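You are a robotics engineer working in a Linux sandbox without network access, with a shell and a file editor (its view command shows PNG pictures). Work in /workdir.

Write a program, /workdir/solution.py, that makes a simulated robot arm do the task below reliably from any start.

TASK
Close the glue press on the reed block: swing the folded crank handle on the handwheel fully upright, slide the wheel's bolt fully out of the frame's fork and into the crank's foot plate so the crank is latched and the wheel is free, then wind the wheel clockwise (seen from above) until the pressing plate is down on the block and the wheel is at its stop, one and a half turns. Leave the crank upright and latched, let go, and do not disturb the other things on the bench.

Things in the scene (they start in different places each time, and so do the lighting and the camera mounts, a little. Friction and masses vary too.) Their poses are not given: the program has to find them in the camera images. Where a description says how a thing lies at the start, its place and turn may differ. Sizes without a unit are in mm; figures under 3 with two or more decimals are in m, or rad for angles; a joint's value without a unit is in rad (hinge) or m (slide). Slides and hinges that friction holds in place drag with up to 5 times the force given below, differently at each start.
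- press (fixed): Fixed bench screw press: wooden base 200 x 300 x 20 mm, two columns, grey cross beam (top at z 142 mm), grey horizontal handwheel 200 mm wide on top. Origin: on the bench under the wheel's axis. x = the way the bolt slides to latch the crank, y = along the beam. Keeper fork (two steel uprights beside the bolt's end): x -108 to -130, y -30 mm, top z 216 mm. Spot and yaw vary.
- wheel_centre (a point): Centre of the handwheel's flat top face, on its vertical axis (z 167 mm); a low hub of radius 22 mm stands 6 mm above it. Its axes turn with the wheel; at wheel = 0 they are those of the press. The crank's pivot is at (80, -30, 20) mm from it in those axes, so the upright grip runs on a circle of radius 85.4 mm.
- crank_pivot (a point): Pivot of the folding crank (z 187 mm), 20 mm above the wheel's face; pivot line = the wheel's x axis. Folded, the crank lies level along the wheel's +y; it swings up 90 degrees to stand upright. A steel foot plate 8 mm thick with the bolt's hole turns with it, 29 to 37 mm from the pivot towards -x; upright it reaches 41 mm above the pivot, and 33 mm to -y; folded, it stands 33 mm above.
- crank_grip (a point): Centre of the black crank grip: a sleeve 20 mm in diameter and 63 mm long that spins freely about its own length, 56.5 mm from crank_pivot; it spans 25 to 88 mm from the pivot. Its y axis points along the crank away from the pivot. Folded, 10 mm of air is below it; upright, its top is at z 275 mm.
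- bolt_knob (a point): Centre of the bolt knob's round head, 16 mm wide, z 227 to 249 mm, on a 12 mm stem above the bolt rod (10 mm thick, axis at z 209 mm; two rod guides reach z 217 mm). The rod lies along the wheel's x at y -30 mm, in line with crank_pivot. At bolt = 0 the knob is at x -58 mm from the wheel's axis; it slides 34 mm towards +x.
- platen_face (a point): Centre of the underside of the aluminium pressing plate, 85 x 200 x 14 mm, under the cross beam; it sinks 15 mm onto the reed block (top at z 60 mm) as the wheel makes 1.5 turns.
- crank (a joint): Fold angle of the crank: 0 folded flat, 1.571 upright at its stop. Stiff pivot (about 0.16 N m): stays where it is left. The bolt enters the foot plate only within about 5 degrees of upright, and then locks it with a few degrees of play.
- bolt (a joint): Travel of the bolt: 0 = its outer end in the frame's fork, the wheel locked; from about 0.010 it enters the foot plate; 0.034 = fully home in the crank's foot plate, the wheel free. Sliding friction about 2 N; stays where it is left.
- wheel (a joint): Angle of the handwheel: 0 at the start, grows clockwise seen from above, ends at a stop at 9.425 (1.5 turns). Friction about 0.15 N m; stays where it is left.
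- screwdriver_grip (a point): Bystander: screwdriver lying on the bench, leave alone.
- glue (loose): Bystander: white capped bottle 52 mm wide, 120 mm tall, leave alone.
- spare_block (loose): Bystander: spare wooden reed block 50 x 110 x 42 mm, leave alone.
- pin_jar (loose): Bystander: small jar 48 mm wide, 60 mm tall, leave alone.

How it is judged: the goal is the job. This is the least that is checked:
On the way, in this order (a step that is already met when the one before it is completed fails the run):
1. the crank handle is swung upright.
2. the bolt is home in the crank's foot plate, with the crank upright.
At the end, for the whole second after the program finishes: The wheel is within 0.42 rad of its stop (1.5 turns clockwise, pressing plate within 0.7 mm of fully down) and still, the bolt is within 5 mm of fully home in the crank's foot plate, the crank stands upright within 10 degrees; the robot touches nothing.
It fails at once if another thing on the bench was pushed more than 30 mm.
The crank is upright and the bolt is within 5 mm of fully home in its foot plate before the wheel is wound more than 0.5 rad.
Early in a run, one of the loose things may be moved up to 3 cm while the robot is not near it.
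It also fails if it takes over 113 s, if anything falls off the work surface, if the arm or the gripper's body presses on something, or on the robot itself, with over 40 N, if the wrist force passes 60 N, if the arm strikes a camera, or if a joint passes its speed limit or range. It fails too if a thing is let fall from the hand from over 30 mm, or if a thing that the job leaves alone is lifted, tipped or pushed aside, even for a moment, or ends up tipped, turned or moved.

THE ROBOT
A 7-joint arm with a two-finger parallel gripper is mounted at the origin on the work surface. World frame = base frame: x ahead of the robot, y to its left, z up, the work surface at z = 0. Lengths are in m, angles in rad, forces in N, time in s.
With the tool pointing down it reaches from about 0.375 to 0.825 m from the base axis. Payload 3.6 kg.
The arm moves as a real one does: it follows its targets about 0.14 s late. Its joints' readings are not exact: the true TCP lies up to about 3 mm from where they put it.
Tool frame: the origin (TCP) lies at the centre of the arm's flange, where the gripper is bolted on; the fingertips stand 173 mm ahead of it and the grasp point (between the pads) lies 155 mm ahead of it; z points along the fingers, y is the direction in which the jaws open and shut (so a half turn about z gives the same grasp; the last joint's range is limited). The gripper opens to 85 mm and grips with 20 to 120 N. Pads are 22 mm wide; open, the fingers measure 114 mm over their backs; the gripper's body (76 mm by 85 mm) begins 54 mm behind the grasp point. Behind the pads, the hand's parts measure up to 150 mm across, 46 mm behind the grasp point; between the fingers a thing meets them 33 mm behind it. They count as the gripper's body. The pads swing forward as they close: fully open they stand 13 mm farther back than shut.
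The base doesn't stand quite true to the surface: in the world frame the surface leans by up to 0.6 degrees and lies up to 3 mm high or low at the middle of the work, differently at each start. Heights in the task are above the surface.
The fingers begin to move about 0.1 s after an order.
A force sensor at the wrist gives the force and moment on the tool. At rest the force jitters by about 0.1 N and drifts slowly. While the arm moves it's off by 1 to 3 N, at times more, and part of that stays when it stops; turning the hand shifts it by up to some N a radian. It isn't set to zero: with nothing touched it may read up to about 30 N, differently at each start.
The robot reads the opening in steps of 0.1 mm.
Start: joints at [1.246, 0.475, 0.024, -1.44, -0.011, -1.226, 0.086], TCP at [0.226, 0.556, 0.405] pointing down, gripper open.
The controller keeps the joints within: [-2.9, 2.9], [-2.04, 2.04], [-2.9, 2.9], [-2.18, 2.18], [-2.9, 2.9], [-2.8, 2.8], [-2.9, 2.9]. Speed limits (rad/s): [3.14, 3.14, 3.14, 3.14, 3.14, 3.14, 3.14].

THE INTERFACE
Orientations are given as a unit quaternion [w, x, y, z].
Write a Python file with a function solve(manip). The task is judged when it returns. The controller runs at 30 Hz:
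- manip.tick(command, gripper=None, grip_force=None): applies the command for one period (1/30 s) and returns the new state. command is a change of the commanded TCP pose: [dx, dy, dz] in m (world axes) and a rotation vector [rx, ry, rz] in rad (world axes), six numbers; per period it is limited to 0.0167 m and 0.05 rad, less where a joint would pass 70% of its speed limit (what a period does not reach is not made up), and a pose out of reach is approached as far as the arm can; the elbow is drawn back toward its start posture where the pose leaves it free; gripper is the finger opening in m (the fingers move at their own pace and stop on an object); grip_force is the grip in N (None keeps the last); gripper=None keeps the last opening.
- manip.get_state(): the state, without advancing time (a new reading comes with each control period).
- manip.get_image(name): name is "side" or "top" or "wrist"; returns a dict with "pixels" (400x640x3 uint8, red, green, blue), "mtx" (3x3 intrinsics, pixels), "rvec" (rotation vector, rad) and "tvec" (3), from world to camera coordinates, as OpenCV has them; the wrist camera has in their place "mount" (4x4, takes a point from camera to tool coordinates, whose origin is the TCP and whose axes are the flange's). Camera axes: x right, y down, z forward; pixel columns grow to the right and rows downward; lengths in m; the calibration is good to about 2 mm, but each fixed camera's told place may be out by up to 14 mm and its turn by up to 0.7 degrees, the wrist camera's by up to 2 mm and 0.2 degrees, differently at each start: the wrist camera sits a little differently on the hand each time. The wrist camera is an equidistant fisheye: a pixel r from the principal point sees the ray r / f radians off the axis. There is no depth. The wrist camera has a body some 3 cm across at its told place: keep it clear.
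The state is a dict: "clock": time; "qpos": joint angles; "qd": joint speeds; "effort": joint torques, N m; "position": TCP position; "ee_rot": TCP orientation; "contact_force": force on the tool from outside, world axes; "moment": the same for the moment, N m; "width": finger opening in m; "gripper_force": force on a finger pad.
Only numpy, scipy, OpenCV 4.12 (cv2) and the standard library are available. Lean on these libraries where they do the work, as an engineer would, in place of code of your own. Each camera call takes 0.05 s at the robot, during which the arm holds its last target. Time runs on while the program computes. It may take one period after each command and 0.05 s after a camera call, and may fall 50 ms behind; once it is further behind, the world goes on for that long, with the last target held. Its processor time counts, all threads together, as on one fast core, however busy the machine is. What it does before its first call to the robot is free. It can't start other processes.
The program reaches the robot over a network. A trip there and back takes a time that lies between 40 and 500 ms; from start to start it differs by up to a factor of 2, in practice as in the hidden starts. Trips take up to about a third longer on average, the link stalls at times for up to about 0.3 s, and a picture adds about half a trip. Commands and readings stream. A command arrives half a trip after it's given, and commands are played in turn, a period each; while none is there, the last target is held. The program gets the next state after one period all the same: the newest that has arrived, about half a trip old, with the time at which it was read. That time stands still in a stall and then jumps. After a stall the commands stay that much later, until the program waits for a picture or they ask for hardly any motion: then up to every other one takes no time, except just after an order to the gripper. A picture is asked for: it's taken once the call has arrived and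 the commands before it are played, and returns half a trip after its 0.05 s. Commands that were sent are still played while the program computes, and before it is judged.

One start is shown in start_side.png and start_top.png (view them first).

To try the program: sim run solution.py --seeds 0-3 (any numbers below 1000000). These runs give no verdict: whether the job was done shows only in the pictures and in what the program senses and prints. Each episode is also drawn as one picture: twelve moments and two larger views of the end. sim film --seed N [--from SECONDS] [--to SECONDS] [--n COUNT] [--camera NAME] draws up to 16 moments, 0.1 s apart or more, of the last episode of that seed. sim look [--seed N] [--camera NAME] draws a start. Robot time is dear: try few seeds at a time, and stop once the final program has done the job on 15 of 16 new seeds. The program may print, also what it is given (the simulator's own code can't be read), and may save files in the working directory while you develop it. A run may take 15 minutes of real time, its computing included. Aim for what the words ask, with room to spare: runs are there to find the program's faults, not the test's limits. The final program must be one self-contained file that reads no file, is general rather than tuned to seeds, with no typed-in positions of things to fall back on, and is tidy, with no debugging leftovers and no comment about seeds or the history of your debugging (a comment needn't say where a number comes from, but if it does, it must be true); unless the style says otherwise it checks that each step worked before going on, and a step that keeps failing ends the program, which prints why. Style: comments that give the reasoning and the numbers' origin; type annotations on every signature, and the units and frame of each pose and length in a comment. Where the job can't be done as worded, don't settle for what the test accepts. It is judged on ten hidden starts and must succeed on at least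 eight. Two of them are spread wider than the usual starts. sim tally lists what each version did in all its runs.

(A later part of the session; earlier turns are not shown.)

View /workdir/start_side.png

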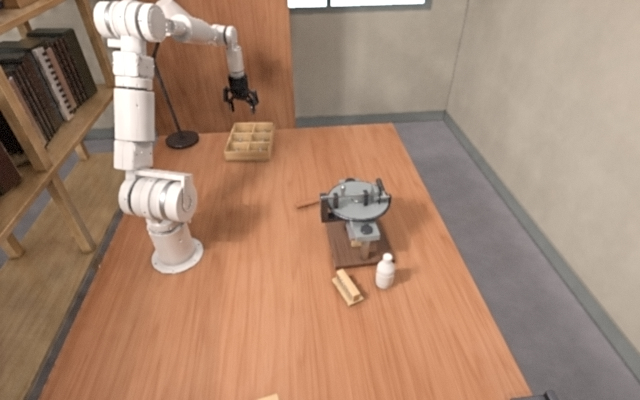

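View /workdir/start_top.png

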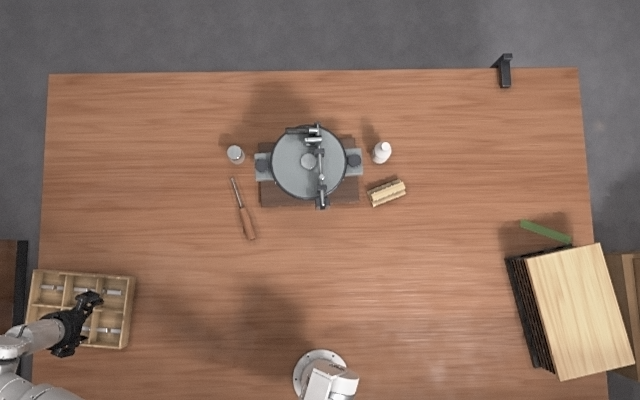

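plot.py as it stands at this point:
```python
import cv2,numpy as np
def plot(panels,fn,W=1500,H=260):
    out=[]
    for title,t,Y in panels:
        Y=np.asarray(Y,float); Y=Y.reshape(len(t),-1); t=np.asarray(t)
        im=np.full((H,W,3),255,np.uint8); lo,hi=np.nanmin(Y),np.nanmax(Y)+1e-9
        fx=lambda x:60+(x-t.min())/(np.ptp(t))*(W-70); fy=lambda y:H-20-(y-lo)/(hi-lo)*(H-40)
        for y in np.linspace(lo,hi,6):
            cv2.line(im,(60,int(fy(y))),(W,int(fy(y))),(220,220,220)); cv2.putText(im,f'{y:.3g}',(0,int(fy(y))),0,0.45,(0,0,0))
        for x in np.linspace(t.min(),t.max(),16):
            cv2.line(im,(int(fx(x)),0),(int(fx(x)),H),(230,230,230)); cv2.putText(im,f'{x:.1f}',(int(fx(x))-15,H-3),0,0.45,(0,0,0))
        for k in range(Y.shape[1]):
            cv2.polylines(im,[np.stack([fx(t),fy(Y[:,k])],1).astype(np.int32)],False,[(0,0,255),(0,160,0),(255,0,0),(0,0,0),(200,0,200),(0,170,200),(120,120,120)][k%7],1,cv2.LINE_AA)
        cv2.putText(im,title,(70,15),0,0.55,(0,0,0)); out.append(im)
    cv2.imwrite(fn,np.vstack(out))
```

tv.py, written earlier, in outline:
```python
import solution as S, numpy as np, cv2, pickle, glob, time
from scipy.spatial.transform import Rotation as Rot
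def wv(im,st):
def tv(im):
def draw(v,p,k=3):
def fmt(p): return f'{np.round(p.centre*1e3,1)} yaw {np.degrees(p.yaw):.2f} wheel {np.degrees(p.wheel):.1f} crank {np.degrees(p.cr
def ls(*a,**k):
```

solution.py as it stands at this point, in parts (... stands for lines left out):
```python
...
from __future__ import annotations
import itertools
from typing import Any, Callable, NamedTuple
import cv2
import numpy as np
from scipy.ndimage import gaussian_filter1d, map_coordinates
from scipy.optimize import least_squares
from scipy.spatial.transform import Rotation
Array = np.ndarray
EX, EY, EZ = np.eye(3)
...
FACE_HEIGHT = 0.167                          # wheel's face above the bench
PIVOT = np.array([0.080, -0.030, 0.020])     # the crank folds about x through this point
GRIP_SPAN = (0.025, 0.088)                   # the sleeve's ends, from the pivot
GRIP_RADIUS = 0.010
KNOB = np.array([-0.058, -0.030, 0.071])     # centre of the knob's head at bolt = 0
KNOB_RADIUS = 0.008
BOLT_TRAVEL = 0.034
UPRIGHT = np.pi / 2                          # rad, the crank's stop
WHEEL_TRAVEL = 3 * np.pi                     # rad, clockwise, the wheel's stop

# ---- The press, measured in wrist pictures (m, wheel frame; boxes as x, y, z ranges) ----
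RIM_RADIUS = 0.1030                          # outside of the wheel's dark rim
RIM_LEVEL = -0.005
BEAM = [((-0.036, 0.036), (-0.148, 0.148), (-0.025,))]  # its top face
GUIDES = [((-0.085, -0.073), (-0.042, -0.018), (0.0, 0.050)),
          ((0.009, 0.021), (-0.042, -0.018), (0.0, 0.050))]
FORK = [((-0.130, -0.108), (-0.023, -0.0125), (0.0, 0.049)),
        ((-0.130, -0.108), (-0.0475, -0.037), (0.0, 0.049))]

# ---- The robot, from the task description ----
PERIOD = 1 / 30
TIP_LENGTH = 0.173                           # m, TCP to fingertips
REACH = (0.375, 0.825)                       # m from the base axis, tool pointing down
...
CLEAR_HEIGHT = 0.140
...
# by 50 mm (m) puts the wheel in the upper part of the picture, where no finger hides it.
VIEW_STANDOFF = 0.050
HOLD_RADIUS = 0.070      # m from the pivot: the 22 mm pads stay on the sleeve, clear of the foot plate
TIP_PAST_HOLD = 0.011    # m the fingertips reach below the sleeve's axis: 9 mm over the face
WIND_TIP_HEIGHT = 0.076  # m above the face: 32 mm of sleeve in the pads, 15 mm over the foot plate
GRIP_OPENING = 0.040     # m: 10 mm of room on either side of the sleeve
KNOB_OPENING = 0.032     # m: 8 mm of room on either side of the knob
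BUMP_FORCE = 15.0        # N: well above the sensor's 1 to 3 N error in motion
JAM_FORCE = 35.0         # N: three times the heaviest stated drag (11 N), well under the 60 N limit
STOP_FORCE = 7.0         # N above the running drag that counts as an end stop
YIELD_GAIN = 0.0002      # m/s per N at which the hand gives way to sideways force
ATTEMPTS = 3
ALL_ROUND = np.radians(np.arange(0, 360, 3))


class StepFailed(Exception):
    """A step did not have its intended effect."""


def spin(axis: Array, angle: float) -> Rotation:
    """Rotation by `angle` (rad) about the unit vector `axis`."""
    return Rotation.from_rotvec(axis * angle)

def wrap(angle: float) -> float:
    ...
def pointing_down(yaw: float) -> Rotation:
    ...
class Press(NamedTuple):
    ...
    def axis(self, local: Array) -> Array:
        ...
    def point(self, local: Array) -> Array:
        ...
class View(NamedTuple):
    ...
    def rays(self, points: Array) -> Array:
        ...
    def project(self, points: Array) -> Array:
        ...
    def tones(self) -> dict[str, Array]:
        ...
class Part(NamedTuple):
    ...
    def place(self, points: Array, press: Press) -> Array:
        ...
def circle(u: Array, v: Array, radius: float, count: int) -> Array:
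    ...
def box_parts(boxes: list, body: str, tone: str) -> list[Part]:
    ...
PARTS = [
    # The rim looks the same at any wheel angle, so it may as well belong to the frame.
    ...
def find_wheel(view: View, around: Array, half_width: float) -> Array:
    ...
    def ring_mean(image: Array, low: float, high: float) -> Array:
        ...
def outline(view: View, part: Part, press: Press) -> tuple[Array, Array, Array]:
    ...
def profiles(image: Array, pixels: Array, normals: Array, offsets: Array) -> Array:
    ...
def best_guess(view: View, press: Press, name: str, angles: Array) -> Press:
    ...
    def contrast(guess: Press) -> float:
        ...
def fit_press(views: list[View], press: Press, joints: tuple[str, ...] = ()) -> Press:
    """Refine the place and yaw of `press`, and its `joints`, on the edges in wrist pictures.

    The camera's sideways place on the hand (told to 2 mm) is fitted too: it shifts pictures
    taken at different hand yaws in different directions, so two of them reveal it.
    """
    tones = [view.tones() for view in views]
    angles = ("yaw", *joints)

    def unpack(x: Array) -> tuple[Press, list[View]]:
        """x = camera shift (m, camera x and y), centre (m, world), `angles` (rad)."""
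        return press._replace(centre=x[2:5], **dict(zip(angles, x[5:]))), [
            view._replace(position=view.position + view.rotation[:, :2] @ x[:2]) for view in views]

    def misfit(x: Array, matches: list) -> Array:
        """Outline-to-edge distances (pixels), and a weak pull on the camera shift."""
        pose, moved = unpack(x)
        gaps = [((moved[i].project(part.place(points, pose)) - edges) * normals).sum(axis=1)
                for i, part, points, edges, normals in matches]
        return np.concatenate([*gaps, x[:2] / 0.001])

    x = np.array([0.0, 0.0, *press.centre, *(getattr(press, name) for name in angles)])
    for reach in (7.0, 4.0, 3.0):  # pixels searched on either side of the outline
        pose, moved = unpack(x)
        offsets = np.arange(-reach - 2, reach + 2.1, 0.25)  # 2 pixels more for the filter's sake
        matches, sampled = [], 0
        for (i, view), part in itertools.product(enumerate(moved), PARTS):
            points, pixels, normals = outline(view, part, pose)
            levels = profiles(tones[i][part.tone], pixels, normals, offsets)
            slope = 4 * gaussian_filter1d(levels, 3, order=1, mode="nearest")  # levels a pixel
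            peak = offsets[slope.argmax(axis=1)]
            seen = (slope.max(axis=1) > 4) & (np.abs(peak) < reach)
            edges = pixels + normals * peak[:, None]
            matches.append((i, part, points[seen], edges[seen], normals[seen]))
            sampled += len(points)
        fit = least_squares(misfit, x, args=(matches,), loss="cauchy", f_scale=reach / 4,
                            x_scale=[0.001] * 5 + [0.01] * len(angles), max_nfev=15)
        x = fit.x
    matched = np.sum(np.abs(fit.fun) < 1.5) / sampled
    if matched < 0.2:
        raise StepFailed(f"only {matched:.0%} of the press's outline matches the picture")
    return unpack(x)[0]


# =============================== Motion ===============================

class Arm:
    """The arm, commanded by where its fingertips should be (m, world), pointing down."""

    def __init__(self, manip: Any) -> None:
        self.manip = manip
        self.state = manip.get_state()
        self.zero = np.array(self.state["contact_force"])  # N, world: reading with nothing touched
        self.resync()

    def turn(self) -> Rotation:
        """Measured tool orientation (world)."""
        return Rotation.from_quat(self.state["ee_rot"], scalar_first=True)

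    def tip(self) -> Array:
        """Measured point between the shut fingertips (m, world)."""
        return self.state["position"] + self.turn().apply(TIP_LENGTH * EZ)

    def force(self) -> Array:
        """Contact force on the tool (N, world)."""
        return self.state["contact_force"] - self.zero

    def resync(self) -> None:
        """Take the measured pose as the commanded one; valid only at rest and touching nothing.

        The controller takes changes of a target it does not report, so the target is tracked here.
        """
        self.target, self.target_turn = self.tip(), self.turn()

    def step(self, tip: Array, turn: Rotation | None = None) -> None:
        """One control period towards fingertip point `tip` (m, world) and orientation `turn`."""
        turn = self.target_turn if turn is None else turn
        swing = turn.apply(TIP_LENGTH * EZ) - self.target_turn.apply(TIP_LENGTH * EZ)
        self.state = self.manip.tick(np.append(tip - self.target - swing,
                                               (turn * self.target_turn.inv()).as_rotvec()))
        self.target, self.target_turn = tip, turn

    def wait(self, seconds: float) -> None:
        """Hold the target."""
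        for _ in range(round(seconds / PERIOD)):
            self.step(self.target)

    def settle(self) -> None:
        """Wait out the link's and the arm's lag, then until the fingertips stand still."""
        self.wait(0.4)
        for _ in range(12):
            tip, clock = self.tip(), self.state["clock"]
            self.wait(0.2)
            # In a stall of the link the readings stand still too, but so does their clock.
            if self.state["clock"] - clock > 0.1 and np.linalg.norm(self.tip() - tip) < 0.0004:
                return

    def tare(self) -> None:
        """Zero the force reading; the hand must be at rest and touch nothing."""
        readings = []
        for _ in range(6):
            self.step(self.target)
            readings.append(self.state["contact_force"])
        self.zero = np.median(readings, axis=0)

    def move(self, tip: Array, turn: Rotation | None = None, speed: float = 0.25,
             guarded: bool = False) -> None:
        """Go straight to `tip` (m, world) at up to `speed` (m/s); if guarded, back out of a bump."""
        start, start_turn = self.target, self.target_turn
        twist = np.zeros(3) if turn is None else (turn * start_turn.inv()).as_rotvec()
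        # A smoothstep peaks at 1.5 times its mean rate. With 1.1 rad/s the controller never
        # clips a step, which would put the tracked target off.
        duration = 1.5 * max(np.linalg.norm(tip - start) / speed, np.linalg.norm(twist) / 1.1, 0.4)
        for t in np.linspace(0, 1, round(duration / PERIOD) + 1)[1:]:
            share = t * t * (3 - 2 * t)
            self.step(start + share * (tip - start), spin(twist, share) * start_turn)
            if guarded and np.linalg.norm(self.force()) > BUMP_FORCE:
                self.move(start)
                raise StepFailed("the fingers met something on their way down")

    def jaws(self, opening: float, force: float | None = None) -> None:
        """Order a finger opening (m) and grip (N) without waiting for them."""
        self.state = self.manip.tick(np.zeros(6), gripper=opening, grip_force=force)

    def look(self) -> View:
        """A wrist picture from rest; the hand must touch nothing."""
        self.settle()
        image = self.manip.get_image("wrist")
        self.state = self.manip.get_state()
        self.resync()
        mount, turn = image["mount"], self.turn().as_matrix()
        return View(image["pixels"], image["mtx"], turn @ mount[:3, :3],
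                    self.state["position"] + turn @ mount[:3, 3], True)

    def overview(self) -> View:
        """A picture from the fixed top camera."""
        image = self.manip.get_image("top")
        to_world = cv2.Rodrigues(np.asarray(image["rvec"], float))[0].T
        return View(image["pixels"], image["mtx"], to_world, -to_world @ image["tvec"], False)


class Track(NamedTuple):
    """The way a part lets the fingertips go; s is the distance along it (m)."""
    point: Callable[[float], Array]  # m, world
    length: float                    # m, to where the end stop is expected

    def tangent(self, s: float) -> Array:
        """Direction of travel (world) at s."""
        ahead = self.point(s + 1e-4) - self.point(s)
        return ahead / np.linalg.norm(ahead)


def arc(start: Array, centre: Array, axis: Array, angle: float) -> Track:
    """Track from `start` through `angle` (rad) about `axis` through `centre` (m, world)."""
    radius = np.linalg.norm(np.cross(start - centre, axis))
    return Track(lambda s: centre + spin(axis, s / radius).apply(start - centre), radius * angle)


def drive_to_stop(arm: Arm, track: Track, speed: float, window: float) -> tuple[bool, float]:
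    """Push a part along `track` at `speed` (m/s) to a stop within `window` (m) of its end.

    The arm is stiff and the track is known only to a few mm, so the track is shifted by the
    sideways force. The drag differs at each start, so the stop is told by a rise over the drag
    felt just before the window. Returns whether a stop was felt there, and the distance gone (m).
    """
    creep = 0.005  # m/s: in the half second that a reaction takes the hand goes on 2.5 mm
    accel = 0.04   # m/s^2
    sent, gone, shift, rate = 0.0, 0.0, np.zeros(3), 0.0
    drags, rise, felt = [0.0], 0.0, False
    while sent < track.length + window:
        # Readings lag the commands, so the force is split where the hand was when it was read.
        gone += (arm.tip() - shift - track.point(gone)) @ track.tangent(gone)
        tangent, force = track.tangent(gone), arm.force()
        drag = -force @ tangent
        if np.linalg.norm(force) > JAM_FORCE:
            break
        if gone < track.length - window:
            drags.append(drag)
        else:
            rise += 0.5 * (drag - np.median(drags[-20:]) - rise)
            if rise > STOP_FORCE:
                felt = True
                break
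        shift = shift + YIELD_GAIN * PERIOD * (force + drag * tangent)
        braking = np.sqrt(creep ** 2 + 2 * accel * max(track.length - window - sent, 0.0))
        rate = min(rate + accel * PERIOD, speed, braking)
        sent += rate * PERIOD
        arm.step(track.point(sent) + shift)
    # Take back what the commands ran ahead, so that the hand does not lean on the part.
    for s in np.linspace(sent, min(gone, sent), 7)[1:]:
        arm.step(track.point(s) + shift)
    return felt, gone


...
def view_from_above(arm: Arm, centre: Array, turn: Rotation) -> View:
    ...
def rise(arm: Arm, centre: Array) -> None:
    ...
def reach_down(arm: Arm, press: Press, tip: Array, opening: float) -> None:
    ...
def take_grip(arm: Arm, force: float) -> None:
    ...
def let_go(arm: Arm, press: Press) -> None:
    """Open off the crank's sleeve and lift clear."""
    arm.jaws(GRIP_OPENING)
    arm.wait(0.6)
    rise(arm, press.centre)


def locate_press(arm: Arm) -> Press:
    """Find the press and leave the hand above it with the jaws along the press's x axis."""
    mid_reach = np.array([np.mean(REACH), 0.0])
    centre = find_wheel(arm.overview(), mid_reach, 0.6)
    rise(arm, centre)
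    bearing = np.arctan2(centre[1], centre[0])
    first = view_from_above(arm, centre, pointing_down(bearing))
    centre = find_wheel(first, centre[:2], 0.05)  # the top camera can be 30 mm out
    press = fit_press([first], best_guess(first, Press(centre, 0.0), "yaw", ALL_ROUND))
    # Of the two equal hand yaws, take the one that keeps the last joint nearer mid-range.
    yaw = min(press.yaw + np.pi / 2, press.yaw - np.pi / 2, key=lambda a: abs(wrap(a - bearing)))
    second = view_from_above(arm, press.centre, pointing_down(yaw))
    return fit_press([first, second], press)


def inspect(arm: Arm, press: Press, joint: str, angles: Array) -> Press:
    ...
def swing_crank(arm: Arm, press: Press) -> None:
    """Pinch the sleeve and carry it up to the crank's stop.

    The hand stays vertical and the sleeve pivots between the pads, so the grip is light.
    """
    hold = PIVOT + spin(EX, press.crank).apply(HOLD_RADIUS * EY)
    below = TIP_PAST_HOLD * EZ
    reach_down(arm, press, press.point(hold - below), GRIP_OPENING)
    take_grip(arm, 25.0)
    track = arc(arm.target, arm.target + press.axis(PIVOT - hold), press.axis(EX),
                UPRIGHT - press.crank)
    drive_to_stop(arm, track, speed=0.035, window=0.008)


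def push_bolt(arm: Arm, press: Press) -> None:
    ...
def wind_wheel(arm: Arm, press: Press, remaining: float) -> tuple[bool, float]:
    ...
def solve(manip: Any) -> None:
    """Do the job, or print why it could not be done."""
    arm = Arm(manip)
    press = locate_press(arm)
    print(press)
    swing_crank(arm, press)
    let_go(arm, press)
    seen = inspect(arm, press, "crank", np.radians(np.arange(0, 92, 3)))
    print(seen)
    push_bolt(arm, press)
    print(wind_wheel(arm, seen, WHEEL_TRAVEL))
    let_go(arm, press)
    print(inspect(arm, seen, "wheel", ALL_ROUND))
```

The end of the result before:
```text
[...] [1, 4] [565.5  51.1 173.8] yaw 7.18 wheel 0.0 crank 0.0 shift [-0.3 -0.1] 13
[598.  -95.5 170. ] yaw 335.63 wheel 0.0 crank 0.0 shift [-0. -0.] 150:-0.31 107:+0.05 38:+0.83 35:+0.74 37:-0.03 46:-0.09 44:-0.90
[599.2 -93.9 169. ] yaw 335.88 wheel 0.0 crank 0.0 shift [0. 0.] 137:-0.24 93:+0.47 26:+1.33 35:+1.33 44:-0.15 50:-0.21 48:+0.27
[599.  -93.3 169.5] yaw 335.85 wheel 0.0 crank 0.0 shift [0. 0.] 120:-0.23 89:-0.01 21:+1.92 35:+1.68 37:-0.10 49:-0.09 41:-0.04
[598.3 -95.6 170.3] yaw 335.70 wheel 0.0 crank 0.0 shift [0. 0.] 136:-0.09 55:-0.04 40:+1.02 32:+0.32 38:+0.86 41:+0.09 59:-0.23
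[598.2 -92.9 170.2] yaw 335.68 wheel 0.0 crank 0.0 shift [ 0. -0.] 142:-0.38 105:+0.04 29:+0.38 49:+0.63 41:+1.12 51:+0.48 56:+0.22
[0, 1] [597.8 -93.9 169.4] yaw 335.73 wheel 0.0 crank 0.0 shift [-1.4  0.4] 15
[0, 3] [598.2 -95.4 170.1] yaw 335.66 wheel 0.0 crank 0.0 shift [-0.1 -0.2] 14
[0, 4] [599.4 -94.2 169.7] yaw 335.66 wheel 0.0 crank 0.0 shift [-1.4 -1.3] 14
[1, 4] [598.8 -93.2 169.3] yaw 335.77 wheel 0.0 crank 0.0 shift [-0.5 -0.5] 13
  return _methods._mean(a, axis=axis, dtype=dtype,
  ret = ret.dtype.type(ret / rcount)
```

```bash
cd /workdir; sed -i 's/RIM_RADIUS = 0.1030/RIM_RADIUS = 0.1042/; s/(-0.036, 0.036), (-0.148, 0.148)/(-0.036, 0.036), (-0.1495, 0.1495)/' solution.py
cat > wrap.txt <<'E'

# ---- development wrapper ----
import pickle as _pk, traceback as _tb
class _M:
    def __init__(s,m): s.m=m; s.log=[]; s.ims=[]; s.arm=None; s.ev=[]
    def get_state(s): return s.m.get_state()
    def tick(s,c,**k):
        st=s.m.tick(c,**k); s.log.append((s.arm.target.copy(),s.arm.zero.copy(),s.arm.tip(),st)); return st
    def get_image(s,n):
        im=s.m.get_image(n); s.ims.append((n,im,s.m.get_state())); return im
_solve=solve; _init=Arm.__init__; _W=[None]
def _i(self,m): _init(self,m); m.arm=self
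Arm.__init__=_i
def _trace(name):
    f=globals()[name]
    def g(*a,**k):
        w=_W[0]; i=len(w.log); t=w.m.get_state()['clock']
        r=f(*a,**k); w.ev.append((name,i,len(w.log),tuple(r) if isinstance(r,tuple) else r))
        F=[np.linalg.norm(l[3]['contact_force']-l[1]) for l in w.log[i:]]
        if isinstance(r,Press): r2=f'{np.round(r.centre*1e3,1)} yaw {np.degrees(r.yaw):.1f} wheel {np.degrees(r.wheel):.1f} crank {np.degrees(r.crank):.1f}'
        elif name=='drive_to_stop': r2=f'{r[0]} {(r[1]-a[1].length)*1e3:+.1f}mm w {w.m.get_state()["width"]*1e3:.1f}'
        else: r2=r
        print(f'  [{name} {t:.1f}-{w.m.get_state()["clock"]:.1f} Fmax {max(F):.1f}] {r2}'); return r
    globals()[name]=g
for _n in ('locate_press','inspect','drive_to_stop','take_grip'): _trace(_n)
#HOOK
def solve(m):
    w=_W[0]=_M(m)
    try: _solve(w)
    except Exception: print(_tb.format_exc())
    q=np.array([l[3]['qpos'] for l in w.log]); print('  qmax',np.round(np.abs(q).max(0),2))
    key=w.ev[0][3][0] if w.ev else np.zeros(2)
    _pk.dump(dict(log=w.log,ims=w.ims,ev=w.ev),open(f'/workdir/d/{TAG}_{key[0]*1e3:.0f}_{key[1]*1e3:.0f}.pkl','wb'))
E
cat > touch.txt <<'E'
_lp=locate_press
def locate_press(arm):
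    p=_lp(arm); arm.jaws(0.0,20); arm.move(p.point(np.array([-0.02,0.06,0.14]))); arm.move(p.point(np.array([-0.02,0.06,0.009]))); arm.settle(); arm.tare()
    L=[]
    while arm.force()[2]<8 and len(L)<250:
        arm.step(arm.target-EZ*0.003/30); L.append((arm.tip()[2]-p.centre[2],arm.target[2]-p.centre[2],arm.force()[2]))
    for i in range(25): arm.step(arm.target); L.append((arm.tip()[2]-p.centre[2],arm.target[2]-p.centre[2],arm.force()[2]))
    print('touch',np.round(np.array(L)[-55::4]*[1e3,1e3,1],1).tolist()); rise(arm,p.centre); arm.jaws(0.085); return p
E
cat > mk.sh <<'E'
# usage: mk.sh tag [hookfile]
python3 - "$@" <<'P'
import sys
h=open(sys.argv[2]).read() if len(sys.argv)>2 else ''
open('dev.py','w').write(open('solution.py').read()+f'\nTAG={sys.argv[1]!r}\n'+open('wrap.txt').read().replace('#HOOK',h))
P
E
sh mk.sh a touch.txt; time sim run dev.py --seeds 0-1
```

```text
seed 0: ran (51.31 s, 0.75 s of it while the program computed)
  peaks (forces smoothed over 0.04 s; joint_speed as a share of its limit): {'wrist_N': 27.67, 'joint_speed': 0.35}
  printed:
      [locate_press 0.0-11.1 Fmax 9.1] [565.3  50.7 171.3] yaw 7.0 wheel 0.0 crank 0.0
    touch [[0.5, -0.7, -0.4], [0.1, -1.1, -0.4], [-0.3, -1.5, -0.3], [-0.7, -1.9, -0.1], [-1.0, -2.3, -0.1], [-1.5, -2.7, -0.4], [-1.6, -3.1, 2.4], [-1.7, -3.5, 7.6], [-1.7, -3.6, 9.2], [-1.7, -3.6, 11.9], [-1.7, -3.6, 14.3], [-1.8, -3.6, 15.6], [-1.8, -3.6, 16.1], [-1.8, -3.6, 16.6]]
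    Press(centre=array([0.56533122, 0.05069694, 0.17133147]), yaw=np.float64(0.1226589134879738), wheel=0.0, crank=0.0)
      [take_grip 25.8-27.1 Fmax 2.8] None
      [drive_to_stop 27.1-34.2 Fmax 19.8] False -6.2mm w 20.0
      [inspect 35.4-37.8 Fmax 2.5] [565.3  50.7 171.3] yaw 7.0 wheel 0.6 crank 81.9
    Press(centre=array([0.56533122, 0.05069694, 0.17133147]), yaw=np.float64(0.1226589134879738), wheel=np.float64(0.009633850964974103), crank=np.float64(1.4297576774782408))
      [drive_to_stop 41.9-48.4 Fmax 27.7] False -0.1mm w 32.0
    bolt: False -0.1 mm
    Traceback (most recent call last):
      File "/workdir/dev.py", line 599, in solve
        try: _solve(w)
             ~~~~~~^^^
      File "/workdir/dev.py", line 557, in solve
        push_bolt(arm, press)
        ~~~~~~~~~^^^^^^^^^^^^
      File "/workdir/dev.py", line 533, in push_bolt
        raise StepFailed(f"no stop felt where the bolt is home ({(gone - length) * 1000:+.0f} mm)")
    program.StepFailed: no stop felt where the bolt is home (-0 mm)
    
      qmax [1.24 0.6  0.3  1.68 0.1  1.47 1.73]
seed 1: ran (80.42 s, 0.56 s of it while the program computed)
  peaks (forces smoothed over 0.04 s; joint_speed as a share of its limit): {'wrist_N': 22.62, 'joint_speed': 0.35}
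  printed:
      [locate_press 0.0-8.8 Fmax 5.7] [491.2 280.7 168.4] yaw 41.8 wheel 0.0 crank 0.0
    touch [[0.4, -0.5, 0.0], [0.0, -0.9, 0.1], [-0.4, -1.3, -0.1], [-0.8, -1.7, -0.2], [-1.2, -2.1, -0.2], [-1.6, -2.5, 1.1], [-1.6, -2.9, 2.5], [-1.7, -3.3, 7.9], [-1.7, -3.4, 10.2], [-1.7, -3.4, 12.7], [-1.7, -3.4, 14.7], [-1.7, -3.4, 15.4], [-1.7, -3.4, 15.9], [-1.7, -3.4, 16.4]]
    Press(centre=array([0.49115018, 0.2806934 , 0.1683605 ]), yaw=np.float64(0.7298781445647163), wheel=0.0, crank=0.0)
      [take_grip 22.8-24.1 Fmax 3.8] None
      [drive_to_stop 24.1-31.1 Fmax 20.7] False -6.1mm w 20.0
      [inspect 32.4-34.6 Fmax 1.7] [491.2 280.7 168.4] yaw 41.8 wheel 0.8 crank 84.5
    Press(centre=array([0.49115018, 0.2806934 , 0.1683605 ]), yaw=np.float64(0.7298781445647163), wheel=np.float64(0.013932075933989443), crank=np.float64(1.4750756338719415))
      [drive_to_stop 38.7-45.0 Fmax 22.1] True +0.6mm w 32.0
    bolt: True +0.6 mm
      [take_grip 50.4-51.8 Fmax 7.0] None
      [drive_to_stop 51.8-75.7 Fmax 20.4] True -2.4mm w 19.6
    (True, np.float64(9.39724753129203))
      [inspect 77.0-79.0 Fmax 2.2] [491.2 280.7 168.4] yaw 41.8 wheel 180.5 crank 87.5
    Press(centre=array([0.49115018, 0.2806934 , 0.1683605 ]), yaw=np.float64(0.7298781445647163), wheel=np.float64(3.1506736455572906), crank=np.float64(1.5265499478319253))
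      qmax [1.25 0.59 0.22 1.74 0.08 1.47 1.59]
seed 0 drawn, picture: /workdir/pics/film_7_0.png
seed 1 drawn, picture: /workdir/pics/film_7_1.png
2 run

real	2m27.208s
user	0m0.042s
sys	0m0.008s
```

```bash
cd /workdir; cat > an.py <<'E'
import sys,pickle,glob,numpy as np,cv2
from plot import plot
from tv import *
def load(f):
    d=pickle.load(open(f,'rb')); return d
def drives(f,fn='pl.png'):
    d=load(f); p=S.Press(*d['ev'][0][3]); R=Rot.from_euler('z',-p.yaw); pan=[]
    for name,i,j,r in d['ev']:
        if name!='drive_to_stop': continue
        L=d['log'][i-30:j+40]; t=np.array([l[3]['clock'] for l in L]); F=R.apply([l[3]['contact_force']-l[1] for l in L]); T=R.apply([l[2]-p.centre for l in L])*1e3; C=R.apply([l[0]-p.centre for l in L])*1e3
        if j-i>450:
            u=T.copy(); u[:,2]=0; u/=np.linalg.norm(u,axis=1)[:,None]; tn=np.cross([0,0,-1],u)
            pan+= [('F rad tan z',t,np.c_[(F*u).sum(1),(F*tn).sum(1),F[:,2]]),('r-85.4 tip, cmd; z-76; w-20',t,np.c_[np.hypot(*T[:,:2].T)-85.4,np.hypot(*C[:,:2].T)-85.4,T[:,2]-76,np.clip([l[3]['width']*1e3-20 for l in L],-2,2)])]
        else: pan+=[('F xyz',t,F),('tip,cmd',t,np.c_[T-T[0],C-T[0]])]
    plot(pan,fn,H=240)
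if __name__=='__main__': drives(sys.argv[1])
E
ls d; python3 an.py d/a_491*
```

View /workdir/pl.png

View /workdir/pics/film_7_1.png

```text
a_491_281.pkl
a_565_51.pkl
p0_1799216645422.pkl
p0_1799216645496.pkl
p1_0.476_0.296.pkl
p1_0.572_0.052.pkl
p1_0.604_-0.092.pkl
```

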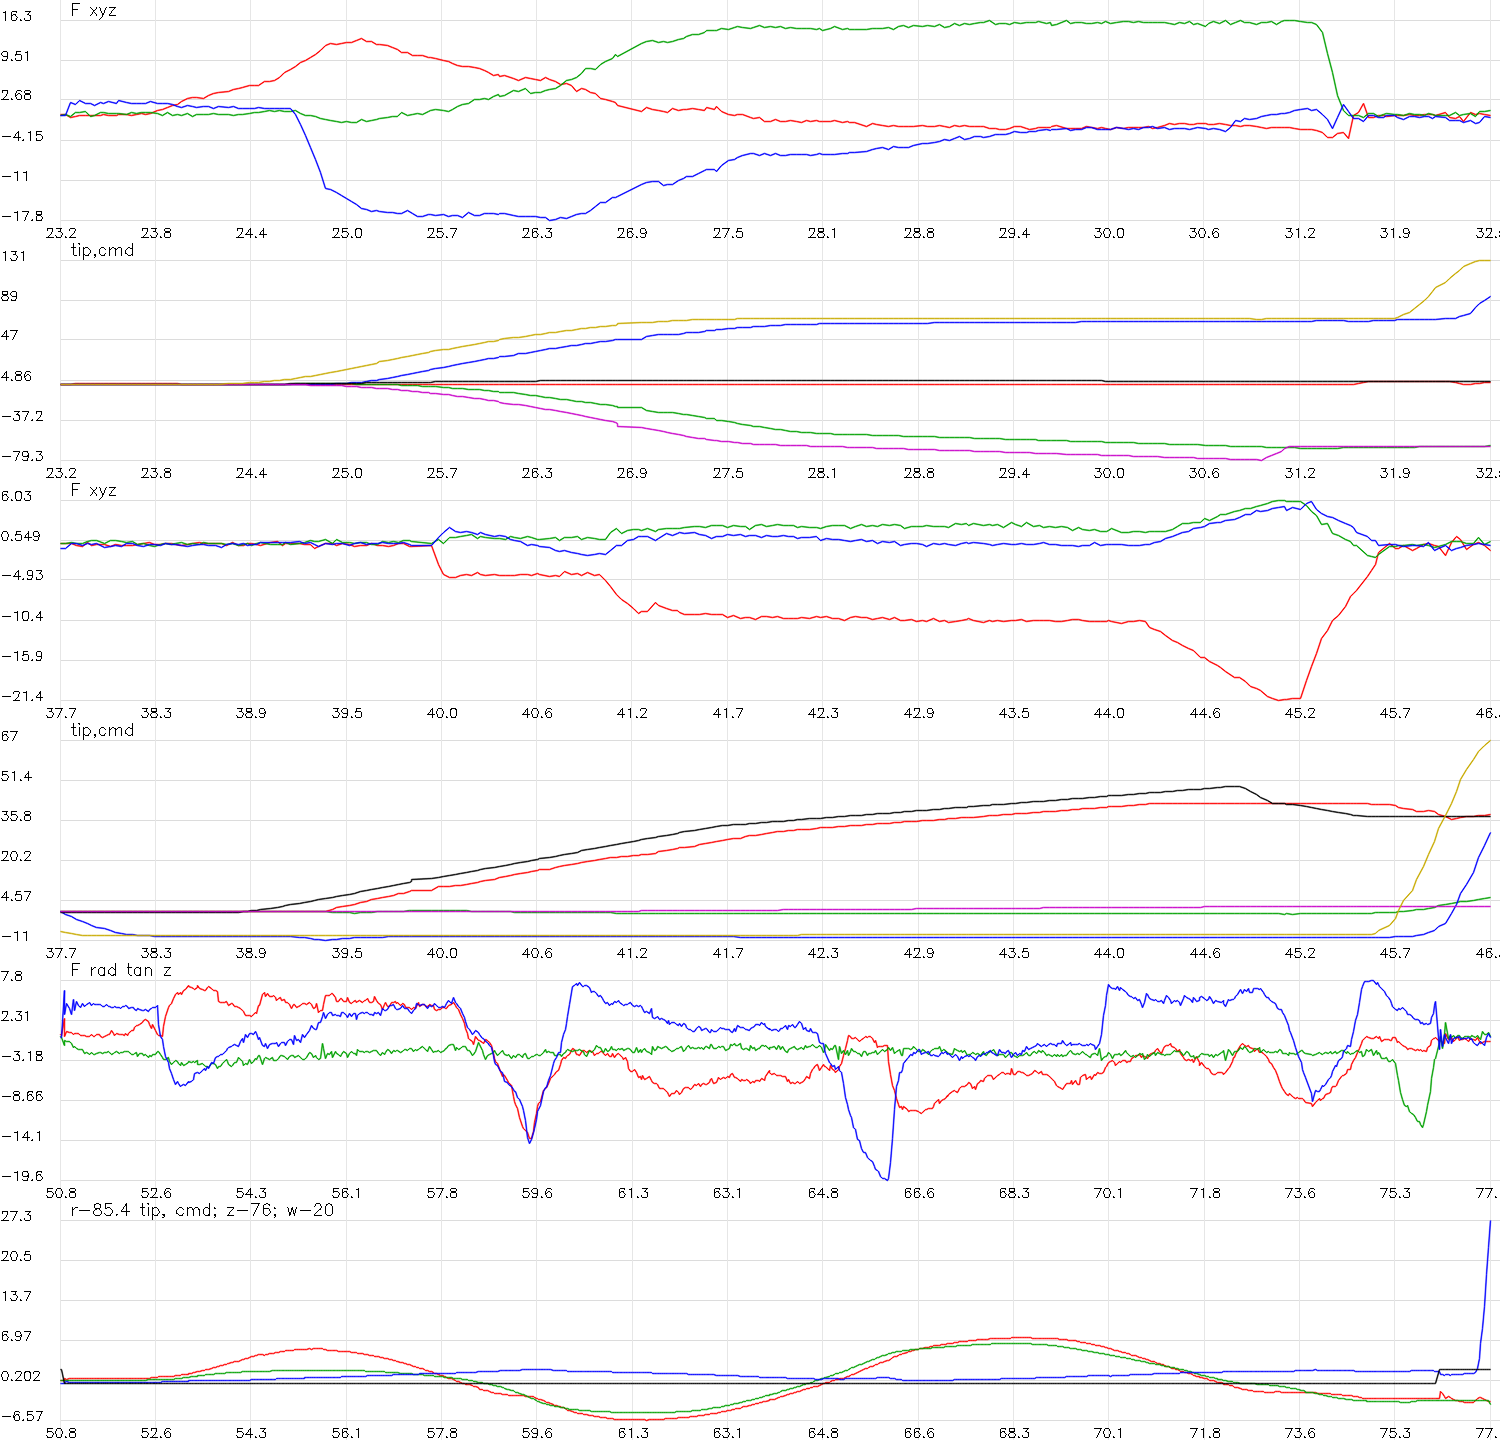

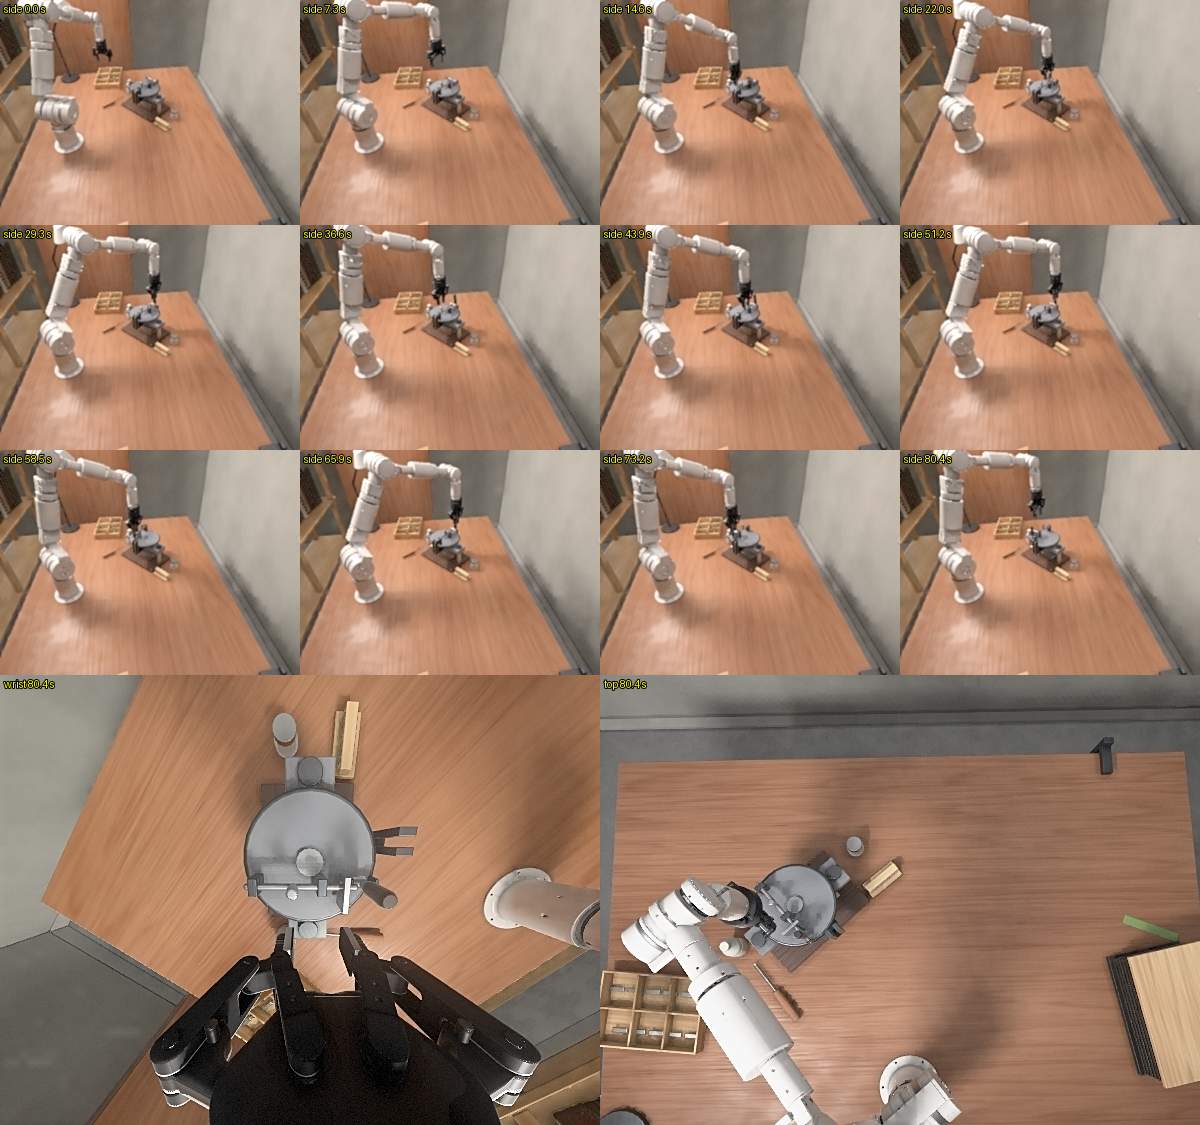

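```bash
cd /workdir; cat > ed.py <<'E'
s=open('solution.py').read()
def between(a,b,new):
    global s
    i=s.index(a); j=s.index(b,i) if b else len(s); s=s[:i]+new+s[j:]
def rep(a,b):
    global s
    assert s.count(a)==1,a; s=s.replace(a,b)
rep('0.1042','0.1048'); rep('(-0.1495, 0.1495)','(-0.150, 0.150)')
rep('''# ---- The press, measured in wrist pictures (m, wheel frame; boxes as x, y, z ranges) ----
''','''# ---- The press, measured in wrist pictures (m, wheel frame; boxes as x, y, z ranges) ----
# The rim's and the beam's sizes set the fitted height; they were scaled to agree with a touch
# of the fingertips on the wheel's face.
''')
between('BUMP_FORCE =','ATTEMPTS','''BUMP_FORCE = 15.0        # N: well above the sensor's 1 to 3 N error in motion
MAX_FORCE = 40.0         # N: leaves 20 N to the wrist's limit for the time it takes to react
STOP_FORCE = 7.0         # N above the running drag that counts as an end stop
# The hand gives way to sideways force at this rate (m/s per N). The arm measures about 2.5 N/mm
# level and 10 N/mm vertically, and a reaction takes about 0.6 s; gain x stiffness x delay must
# stay below pi/2 or the hand oscillates.
YIELD_GAIN = np.array([0.0003, 0.0003, 0.00015])
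CRANK_TOLERANCE = np.radians(4.0)  # the bolt goes in within about 5 degrees of upright
WHEEL_TOLERANCE = np.radians(4.0)  # 0.1 mm of the pressing plate's travel
''')
between('        """Go straight to `tip`','        twist =','''        """Go to `tip` (m, world) at up to `speed` (m/s); if guarded, back out of a bump.

        The way curves round the base axis, because a long chord could leave the arm's reach.
        """
        start, start_turn = self.target, self.target_turn
        sweep = wrap(np.arctan2(tip[1], tip[0]) - np.arctan2(start[1], start[0]))
        unswept = spin(EZ, -sweep).apply(tip)
''')
rep('self.step(start + share * (tip - start), spin(twist, share) * start_turn)','''self.step(spin(EZ, share * sweep).apply(start + share * (unswept - start)),
                      spin(twist, share) * start_turn)''')
rep('''    length: float                    # m, to where the end stop is expected
''','''    length: float                    # m, to where the end stop is expected
    heaviest_drag: float             # N, the most that moving the part can take
''')
rep('axis: Array, angle: float) -> Track:','axis: Array, angle: float, heaviest_drag: float) -> Track:')
rep('''    return Track(lambda s: centre + spin(axis, s / radius).apply(start - centre), radius * angle)''','''    return Track(lambda s: centre + spin(axis, s / radius).apply(start - centre),
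                 radius * angle, heaviest_drag)''')
between('def drive_to_stop','','''def drive_to_stop(arm: Arm, track: Track, speed: float) -> tuple[bool, float]:
    """Push a part along `track` at `speed` (m/s) until it meets its end stop.

    The track is known only to a few mm, so it is shifted by the sideways force. The drag differs
    at each start, so the stop is told by a rise over the drag felt just before it.
    Returns whether a stop was felt near the track's end, and the distance gone (m).
    """
    window = 0.008  # m on either side of the track's end in which the stop may lie
    creep = 0.006   # m/s: the force grows by some 9 N more in the time a reaction takes
    accel = 0.04    # m/s^2
    flex = 0.025    # m that the commands may need to lead the hand: lag, and bending under load
    sent, gone, rate, shift = 0.0, 0.0, 0.0, np.zeros(3)
    drags, rise, felt = [track.heaviest_drag], 0.0, False
    while gone < track.length + window and sent < track.length + window + flex:
        # Readings lag the commands, so the force is split where the hand was when it was read.
        gone += (arm.tip() - shift - track.point(gone)) @ track.tangent(gone)
        tangent, force = track.tangent(gone), arm.force()
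        drag = -force @ tangent
        jammed = drag > track.heaviest_drag + 2 * STOP_FORCE or np.linalg.norm(force) > MAX_FORCE
        slipped_out = arm.state["width"] < GRIP_RADIUS
        if gone >= track.length - window:
            rise += 0.5 * (drag - np.median(drags[-20:]) - rise)  # smoothed against spikes
            felt = rise > STOP_FORCE or jammed
        elif gone > 0.012:  # by then the slack is taken up and the part is moving
            drags.append(drag)
        if felt or jammed or slipped_out:
            break
        shift = shift + YIELD_GAIN * PERIOD * (force + drag * tangent)
        braking = np.sqrt(creep ** 2 + 2 * accel * max(track.length - window - sent, 0.0))
        rate = min(rate + accel * PERIOD, speed, braking)
        sent += rate * PERIOD
        arm.step(track.point(sent) + shift)
    # Take back the commands' lead, so that the hand does not lean on the part as it lets go.
    for s in np.linspace(sent, min(gone, sent), 10)[1:]:
        arm.step(track.point(s) + shift)
    return felt, gone


# =============================== The job ===============================

class Job:
    """The four steps. Each checks its own result and can be tried again from where it failed."""

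    def __init__(self, arm: Arm) -> None:
        self.arm = arm
        self.press: Press | None = None
        self.bolt = 0.0  # m, how far the bolt has been pushed

    def attempt(self, name: str, step: Callable[[], None]) -> None:
        """Run `step` until it works, at most ATTEMPTS times."""
        for _ in range(ATTEMPTS):
            try:
                step()
                return
            except StepFailed as failure:
                print(f"{name}: {failure}")
                if self.press is not None:
                    self.let_go()
        raise StepFailed(f"{name} failed {ATTEMPTS} times")

    def rise(self, centre: Array) -> None:
        """Lift the fingertips straight up, clear of a wheel at `centre` (m, world)."""
        self.arm.move(np.append(self.arm.target[:2], centre[2] + CLEAR_HEIGHT), speed=0.15)

    def let_go(self) -> None:
        """Open the jaws and lift them clear."""
        self.arm.jaws(GRIP_OPENING)
        self.arm.wait(0.5)
        self.rise(self.press.centre)

    def view(self, centre: Array, turn: Rotation) -> View:
        """Picture of the wheel at `centre` (m, world) with the tool at orientation `turn`."""
        self.arm.move(centre + CLEAR_HEIGHT * EZ - turn.apply(VIEW_STANDOFF * EX), turn)
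        return self.arm.look()

    def inspect(self, joint: str, angles: Array) -> None:
        """Measure the wheel's and the crank's angles; `joint` is near one of `angles` (rad)."""
        view = self.view(self.press.centre, self.arm.target_turn)
        seen = fit_press([view], best_guess(view, self.press, joint, angles), ("wheel", "crank"))
        # The centre and the yaw are better known from the first two pictures.
        self.press = self.press._replace(wheel=seen.wheel, crank=seen.crank)

    def reach_down(self, tip: Array, opening: float) -> None:
        """Bring the fingertips, `opening` (m) apart, down from above to `tip` (m, wheel frame)."""
        arm, tip = self.arm, self.press.point(tip)
        arm.jaws(opening, 20.0)
        arm.move(np.append(tip[:2], self.press.centre[2] + CLEAR_HEIGHT))
        arm.wait(0.4)
        arm.tare()
        # Fast until 35 mm short, which is above the part, then slowly in case of a bump.
        arm.move(tip + 0.035 * EZ, speed=0.12, guarded=True)
        arm.move(tip, speed=0.035, guarded=True)
        arm.settle()
        if np.linalg.norm(arm.force()) > BUMP_FORCE:
            raise StepFailed("the fingers came down on something")
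        arm.tare()

    def take_grip(self, force: float) -> None:
        """Close on the crank's sleeve with `force` (N), letting the hand centre itself on it."""
        arm = self.arm
        arm.jaws(0.0, force)
        for _ in range(round(1.3 / PERIOD)):  # lag, a stall and the fingers' travel
            arm.step(arm.target + YIELD_GAIN * PERIOD * arm.force())
        if abs(arm.state["width"] - 2 * GRIP_RADIUS) > 0.004:
            raise StepFailed(f"the jaws closed to {arm.state['width'] * 1000:.0f} mm, "
                             "not on the crank's grip")

    def locate(self) -> None:
        """Find the press and leave the hand above it with the jaws along the press's x axis."""
        centre = find_wheel(self.arm.overview(), np.array([np.mean(REACH), 0.0]), 0.6)
        self.rise(centre)
        bearing = np.arctan2(centre[1], centre[0])
        first = self.view(centre, pointing_down(bearing))
        centre = find_wheel(first, centre[:2], 0.05)  # the top camera can be 30 mm out
        press = fit_press([first], best_guess(first, Press(centre, 0.0), "yaw", ALL_ROUND))
        # Of the two equal hand yaws, take the one that keeps the last joint nearer mid-range.
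        yaw = min(press.yaw + np.pi / 2, press.yaw - np.pi / 2,
                  key=lambda angle: abs(wrap(angle - bearing)))
        self.press = fit_press([first, self.view(press.centre, pointing_down(yaw))], press)

    def raise_crank(self) -> None:
        """Pinch the sleeve and carry it up to the crank's stop.

        The hand stays vertical and the sleeve pivots between the pads, so the grip is light.
        """
        arm, press = self.arm, self.press
        lever = spin(EX, press.crank).apply(HOLD_RADIUS * EY)  # m, wheel frame, pivot to hold
        self.reach_down(PIVOT + lever - TIP_PAST_HOLD * EZ, GRIP_OPENING)
        self.take_grip(25.0)
        # Drag: 5 x 0.16 N m at the hold is 11 N, and twisting in the pads adds up to as much.
        track = arc(arm.target, arm.target - press.axis(lever), press.axis(EX),
                    UPRIGHT - press.crank, heaviest_drag=22.0)
        _, gone = drive_to_stop(arm, track, speed=0.035)
        self.press = press._replace(crank=min(press.crank + gone / HOLD_RADIUS, UPRIGHT))
        self.let_go()
        self.inspect("crank", np.linspace(0, UPRIGHT, 31))
        self.check_upright()

    def check_upright(self) -> None:
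        """Fail unless the crank was last seen upright."""
        if abs(self.press.crank - UPRIGHT) > CRANK_TOLERANCE:
            raise StepFailed(f"the crank stands at {np.degrees(self.press.crank):.0f} degrees")

    def latch(self) -> None:
        """Push the knob home with the inside of one pad; a loose fit puts no side load on it."""
        arm = self.arm
        if self.bolt > 0:  # an earlier push fell short: most likely the foot plate is in the way
            self.raise_crank()
        # Fingertips 9 mm below the head's centre: on the head, and 12 mm above the rod guides.
        self.reach_down(KNOB + self.bolt * EX - 0.009 * EZ, KNOB_OPENING)
        start, direction = arm.target, self.press.axis(EX)
        slack = arm.state["width"] / 2 - KNOB_RADIUS
        # Drag: 5 x 2 N of sliding friction, and some rubbing in the foot plate's hole.
        track = Track(lambda s: start + s * direction, slack + BOLT_TRAVEL - self.bolt, 15.0)
        felt, gone = drive_to_stop(arm, track, speed=0.012)
        self.bolt = float(np.clip(self.bolt + gone - slack, 0.0, BOLT_TRAVEL))
        arm.move(arm.target - slack * direction)
        self.rise(self.press.centre)
        if not felt or gone < track.length - 0.004:
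            raise StepFailed(f"no stop felt at the bolt's home; the push ended "
                             f"{(gone - track.length) * 1000:+.0f} mm from it")
        # The push is off the wheel's axis and may have turned the freed wheel a little.
        self.inspect("wheel", np.radians(np.arange(-30, 31, 3)))

    def wind(self) -> None:
        """Wind the wheel to its stop by the sleeve, which spins so that the hand need not."""
        arm, press = self.arm, self.press
        self.reach_down(np.append(PIVOT[:2], WIND_TIP_HEIGHT), GRIP_OPENING)
        self.take_grip(40.0)
        # Drag: 5 x 0.15 N m at the sleeve is 9 N, and the force sensor may add 3 N.
        track = arc(arm.target, press.centre, -EZ, WHEEL_TRAVEL - press.wheel, heaviest_drag=12.0)
        _, gone = drive_to_stop(arm, track, speed=0.040)
        self.press = press._replace(wheel=press.wheel + gone / np.linalg.norm(PIVOT[:2]))
        self.let_go()
        # The picture gives the angle within a turn; the hand's travel tells which turn it is.
        self.inspect("wheel", self.press.wheel + ALL_ROUND)
        if self.press.wheel < WHEEL_TRAVEL - WHEEL_TOLERANCE:
            raise StepFailed(f"the wheel is {WHEEL_TRAVEL - self.press.wheel:.2f} rad short")


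def solve(manip: Any) -> None:
    """Do the job, or print why it could not be done."""
    job = Job(Arm(manip))
    try:
        job.attempt("finding the press", job.locate)
        job.attempt("raising the crank", job.raise_crank)
        job.attempt("latching the crank", job.latch)
        job.attempt("winding the wheel", job.wind)
        job.check_upright()
    except StepFailed as failure:
        print(f"Stopped: {failure}")
        return
    print(f"Press closed: wheel at {job.press.wheel:.2f} rad, "
          f"crank at {np.degrees(job.press.crank):.0f} degrees and latched.")
''')
rep('np.arange(0, 360, 3)','np.arange(-180, 180, 3)')
open('solution.py','w').write(s)
w=open('wrap.txt').read()
w=w.replace("f=globals()[name]\n","f=globals()[name] if name in globals() else getattr(Job,name)\n").replace("r=f(*a,**k); w.ev","r=f(*a,**k)\n        if name in('locate','inspect'): r=a[0].press\n        w.ev").replace("    globals()[name]=g\n","    if name in globals(): globals()[name]=g\n    else: setattr(Job,name,g)\n").replace("'locate_press','inspect','drive_to_stop','take_grip'","'locate','inspect','drive_to_stop'")
open('wrap.txt','w').write(w)
E
python3 ed.py; sh mk.sh b; time sim run dev.py --seeds 0,2,14,15
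```

```text
seed 0: ran (74.85 s, 0.87 s of it while the program computed)
  peaks (forces smoothed over 0.04 s; joint_speed as a share of its limit): {'wrist_N': 26.17, 'joint_speed': 0.35}
  printed:
      [locate 0.0-10.2 Fmax 9.3] [564.9  51.1 170. ] yaw 7.1 wheel 0.0 crank 0.0
      [drive_to_stop 16.3-24.3 Fmax 25.2] True +2.1mm w 20.0
      [inspect 25.5-28.1 Fmax 4.1] [564.9  51.1 170. ] yaw 7.1 wheel 0.7 crank 91.4
      [drive_to_stop 32.4-38.2 Fmax 22.3] True +0.6mm w 32.0
      [inspect 39.5-41.4 Fmax 3.6] [564.9  51.1 170. ] yaw 7.1 wheel -0.0 crank 91.1
      [drive_to_stop 46.9-70.1 Fmax 23.0] True -2.2mm w 19.7
      [inspect 71.3-73.4 Fmax 2.1] [564.9  51.1 170. ] yaw 7.1 wheel 540.3 crank 89.5
    Press closed: wheel at 9.43 rad, crank at 89 degrees and latched.
      qmax [1.24 0.61 0.27 1.74 0.11 1.47 1.79]
seed 2: ran (101.59 s, 0.97 s of it while the program computed)
  peaks (forces smoothed over 0.04 s; joint_speed as a share of its limit): {'wrist_N': 40.58, 'joint_speed': 0.35}
  printed:
      [locate 0.0-10.8 Fmax 2.7] [598.4 -93.6 165. ] yaw -24.3 wheel 0.0 crank 0.0
      [drive_to_stop 17.0-20.5 Fmax 41.5] False -32.5mm w 20.1
      [inspect 21.8-23.8 Fmax 2.1] [598.4 -93.6 165. ] yaw -24.3 wheel 0.2 crank 79.6
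    raising the crank: the crank stands at 80 degrees
      [drive_to_stop 30.4-37.4 Fmax 33.4] True +6.4mm w 20.0
      [inspect 38.5-40.7 Fmax 3.2] [598.4 -93.6 165. ] yaw -24.3 wheel 1.1 crank 81.2
    raising the crank: the crank stands at 81 degrees
      [drive_to_stop 47.5-51.9 Fmax 32.0] True -7.8mm w 19.7
      [inspect 53.0-54.8 Fmax 1.7] [598.4 -93.6 165. ] yaw -24.3 wheel 1.1 crank 91.4
      [drive_to_stop 58.9-64.3 Fmax 17.6] True +0.7mm w 32.0
      [inspect 65.7-67.7 Fmax 1.4] [598.4 -93.6 165. ] yaw -24.3 wheel 0.3 crank 91.4
      [drive_to_stop 73.1-96.3 Fmax 17.4] True -1.7mm w 19.7
      [inspect 97.5-100.1 Fmax 2.7] [598.4 -93.6 165. ] yaw -24.3 wheel 540.3 crank 91.9
    Press closed: wheel at 9.43 rad, crank at 92 degrees and latched.
      qmax [1.24 0.69 0.23 1.65 0.09 1.53 1.36]
seed 14: ran (86.38 s, 0.87 s of it while the program computed)
  peaks (forces smoothed over 0.04 s; joint_speed as a share of its limit): {'wrist_N': 44.5, 'joint_speed': 0.34}
  printed:
      [locate 0.0-10.0 Fmax 2.5] [ 512.  -155.5  168. ] yaw 26.0 wheel 0.0 crank 0.0
      [drive_to_stop 16.1-18.7 Fmax 44.5] False -61.6mm w 20.2
      [inspect 20.1-22.1 Fmax 6.7] [ 512.  -155.5  168. ] yaw 26.0 wheel -0.2 crank 59.1
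    raising the crank: the crank stands at 59 degrees
      [drive_to_stop 28.7-32.9 Fmax 22.1] True -0.3mm w 20.0
      [inspect 34.0-36.9 Fmax 5.9] [ 512.  -155.5  168. ] yaw 26.0 wheel 0.6 crank 89.3
      [drive_to_stop 41.0-47.1 Fmax 18.6] True -0.1mm w 32.0
      [inspect 48.5-51.5 Fmax 4.6] [ 512.  -155.5  168. ] yaw 26.0 wheel -0.3 crank 89.4
      [drive_to_stop 57.0-80.5 Fmax 16.6] True +1.4mm w 19.7
      [inspect 81.7-84.9 Fmax 1.9] [ 512.  -155.5  168. ] yaw 26.0 wheel 539.8 crank 91.6
    Press closed: wheel at 9.42 rad, crank at 92 degrees and latched.
      qmax [1.24 0.51 0.34 1.82 0.09 1.42 1.07]
seed 15: ran (53.74 s, 0.66 s of it while the program computed)
  peaks (forces smoothed over 0.04 s; joint_speed as a share of its limit): {'wrist_N': 42.41, 'joint_speed': 0.38}
  printed:
      [locate 0.0-8.5 Fmax 1.9] [528.4 177.9 166.1] yaw -28.1 wheel 0.0 crank 0.0
      [drive_to_stop 14.8-17.3 Fmax 43.1] False -62.7mm w 20.2
      [inspect 18.7-20.9 Fmax 2.1] [528.4 177.9 166.1] yaw -28.1 wheel -0.4 crank 59.0
    raising the crank: the crank stands at 59 degrees
      [drive_to_stop 27.5-33.8 Fmax 24.5] True +6.3mm w 20.0
      [inspect 35.0-37.5 Fmax 2.8] [528.4 177.9 166.1] yaw -28.1 wheel 0.7 crank 81.5
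    raising the crank: the crank stands at 81 degrees
      [drive_to_stop 44.1-47.8 Fmax 35.1] True -7.9mm w 18.5
      [inspect 49.0-51.0 Fmax 2.3] [528.4 177.9 166.1] yaw -28.1 wheel 0.7 crank 80.3
    raising the crank: the crank stands at 80 degrees
    Stopped: raising the crank failed 3 times
      qmax [1.24 0.6  0.23 1.53 0.06 1.45 0.82]
seed 0 drawn, picture: /workdir/pics/film_11_0.png
seed 2 drawn, picture: /workdir/pics/film_11_2.png
seed 14 drawn, picture: /workdir/pics/film_11_14.png
seed 15 drawn, picture: /workdir/pics/film_11_15.png
4 run

real	4m27.267s
user	0m0.074s
sys	0m0.017s
```

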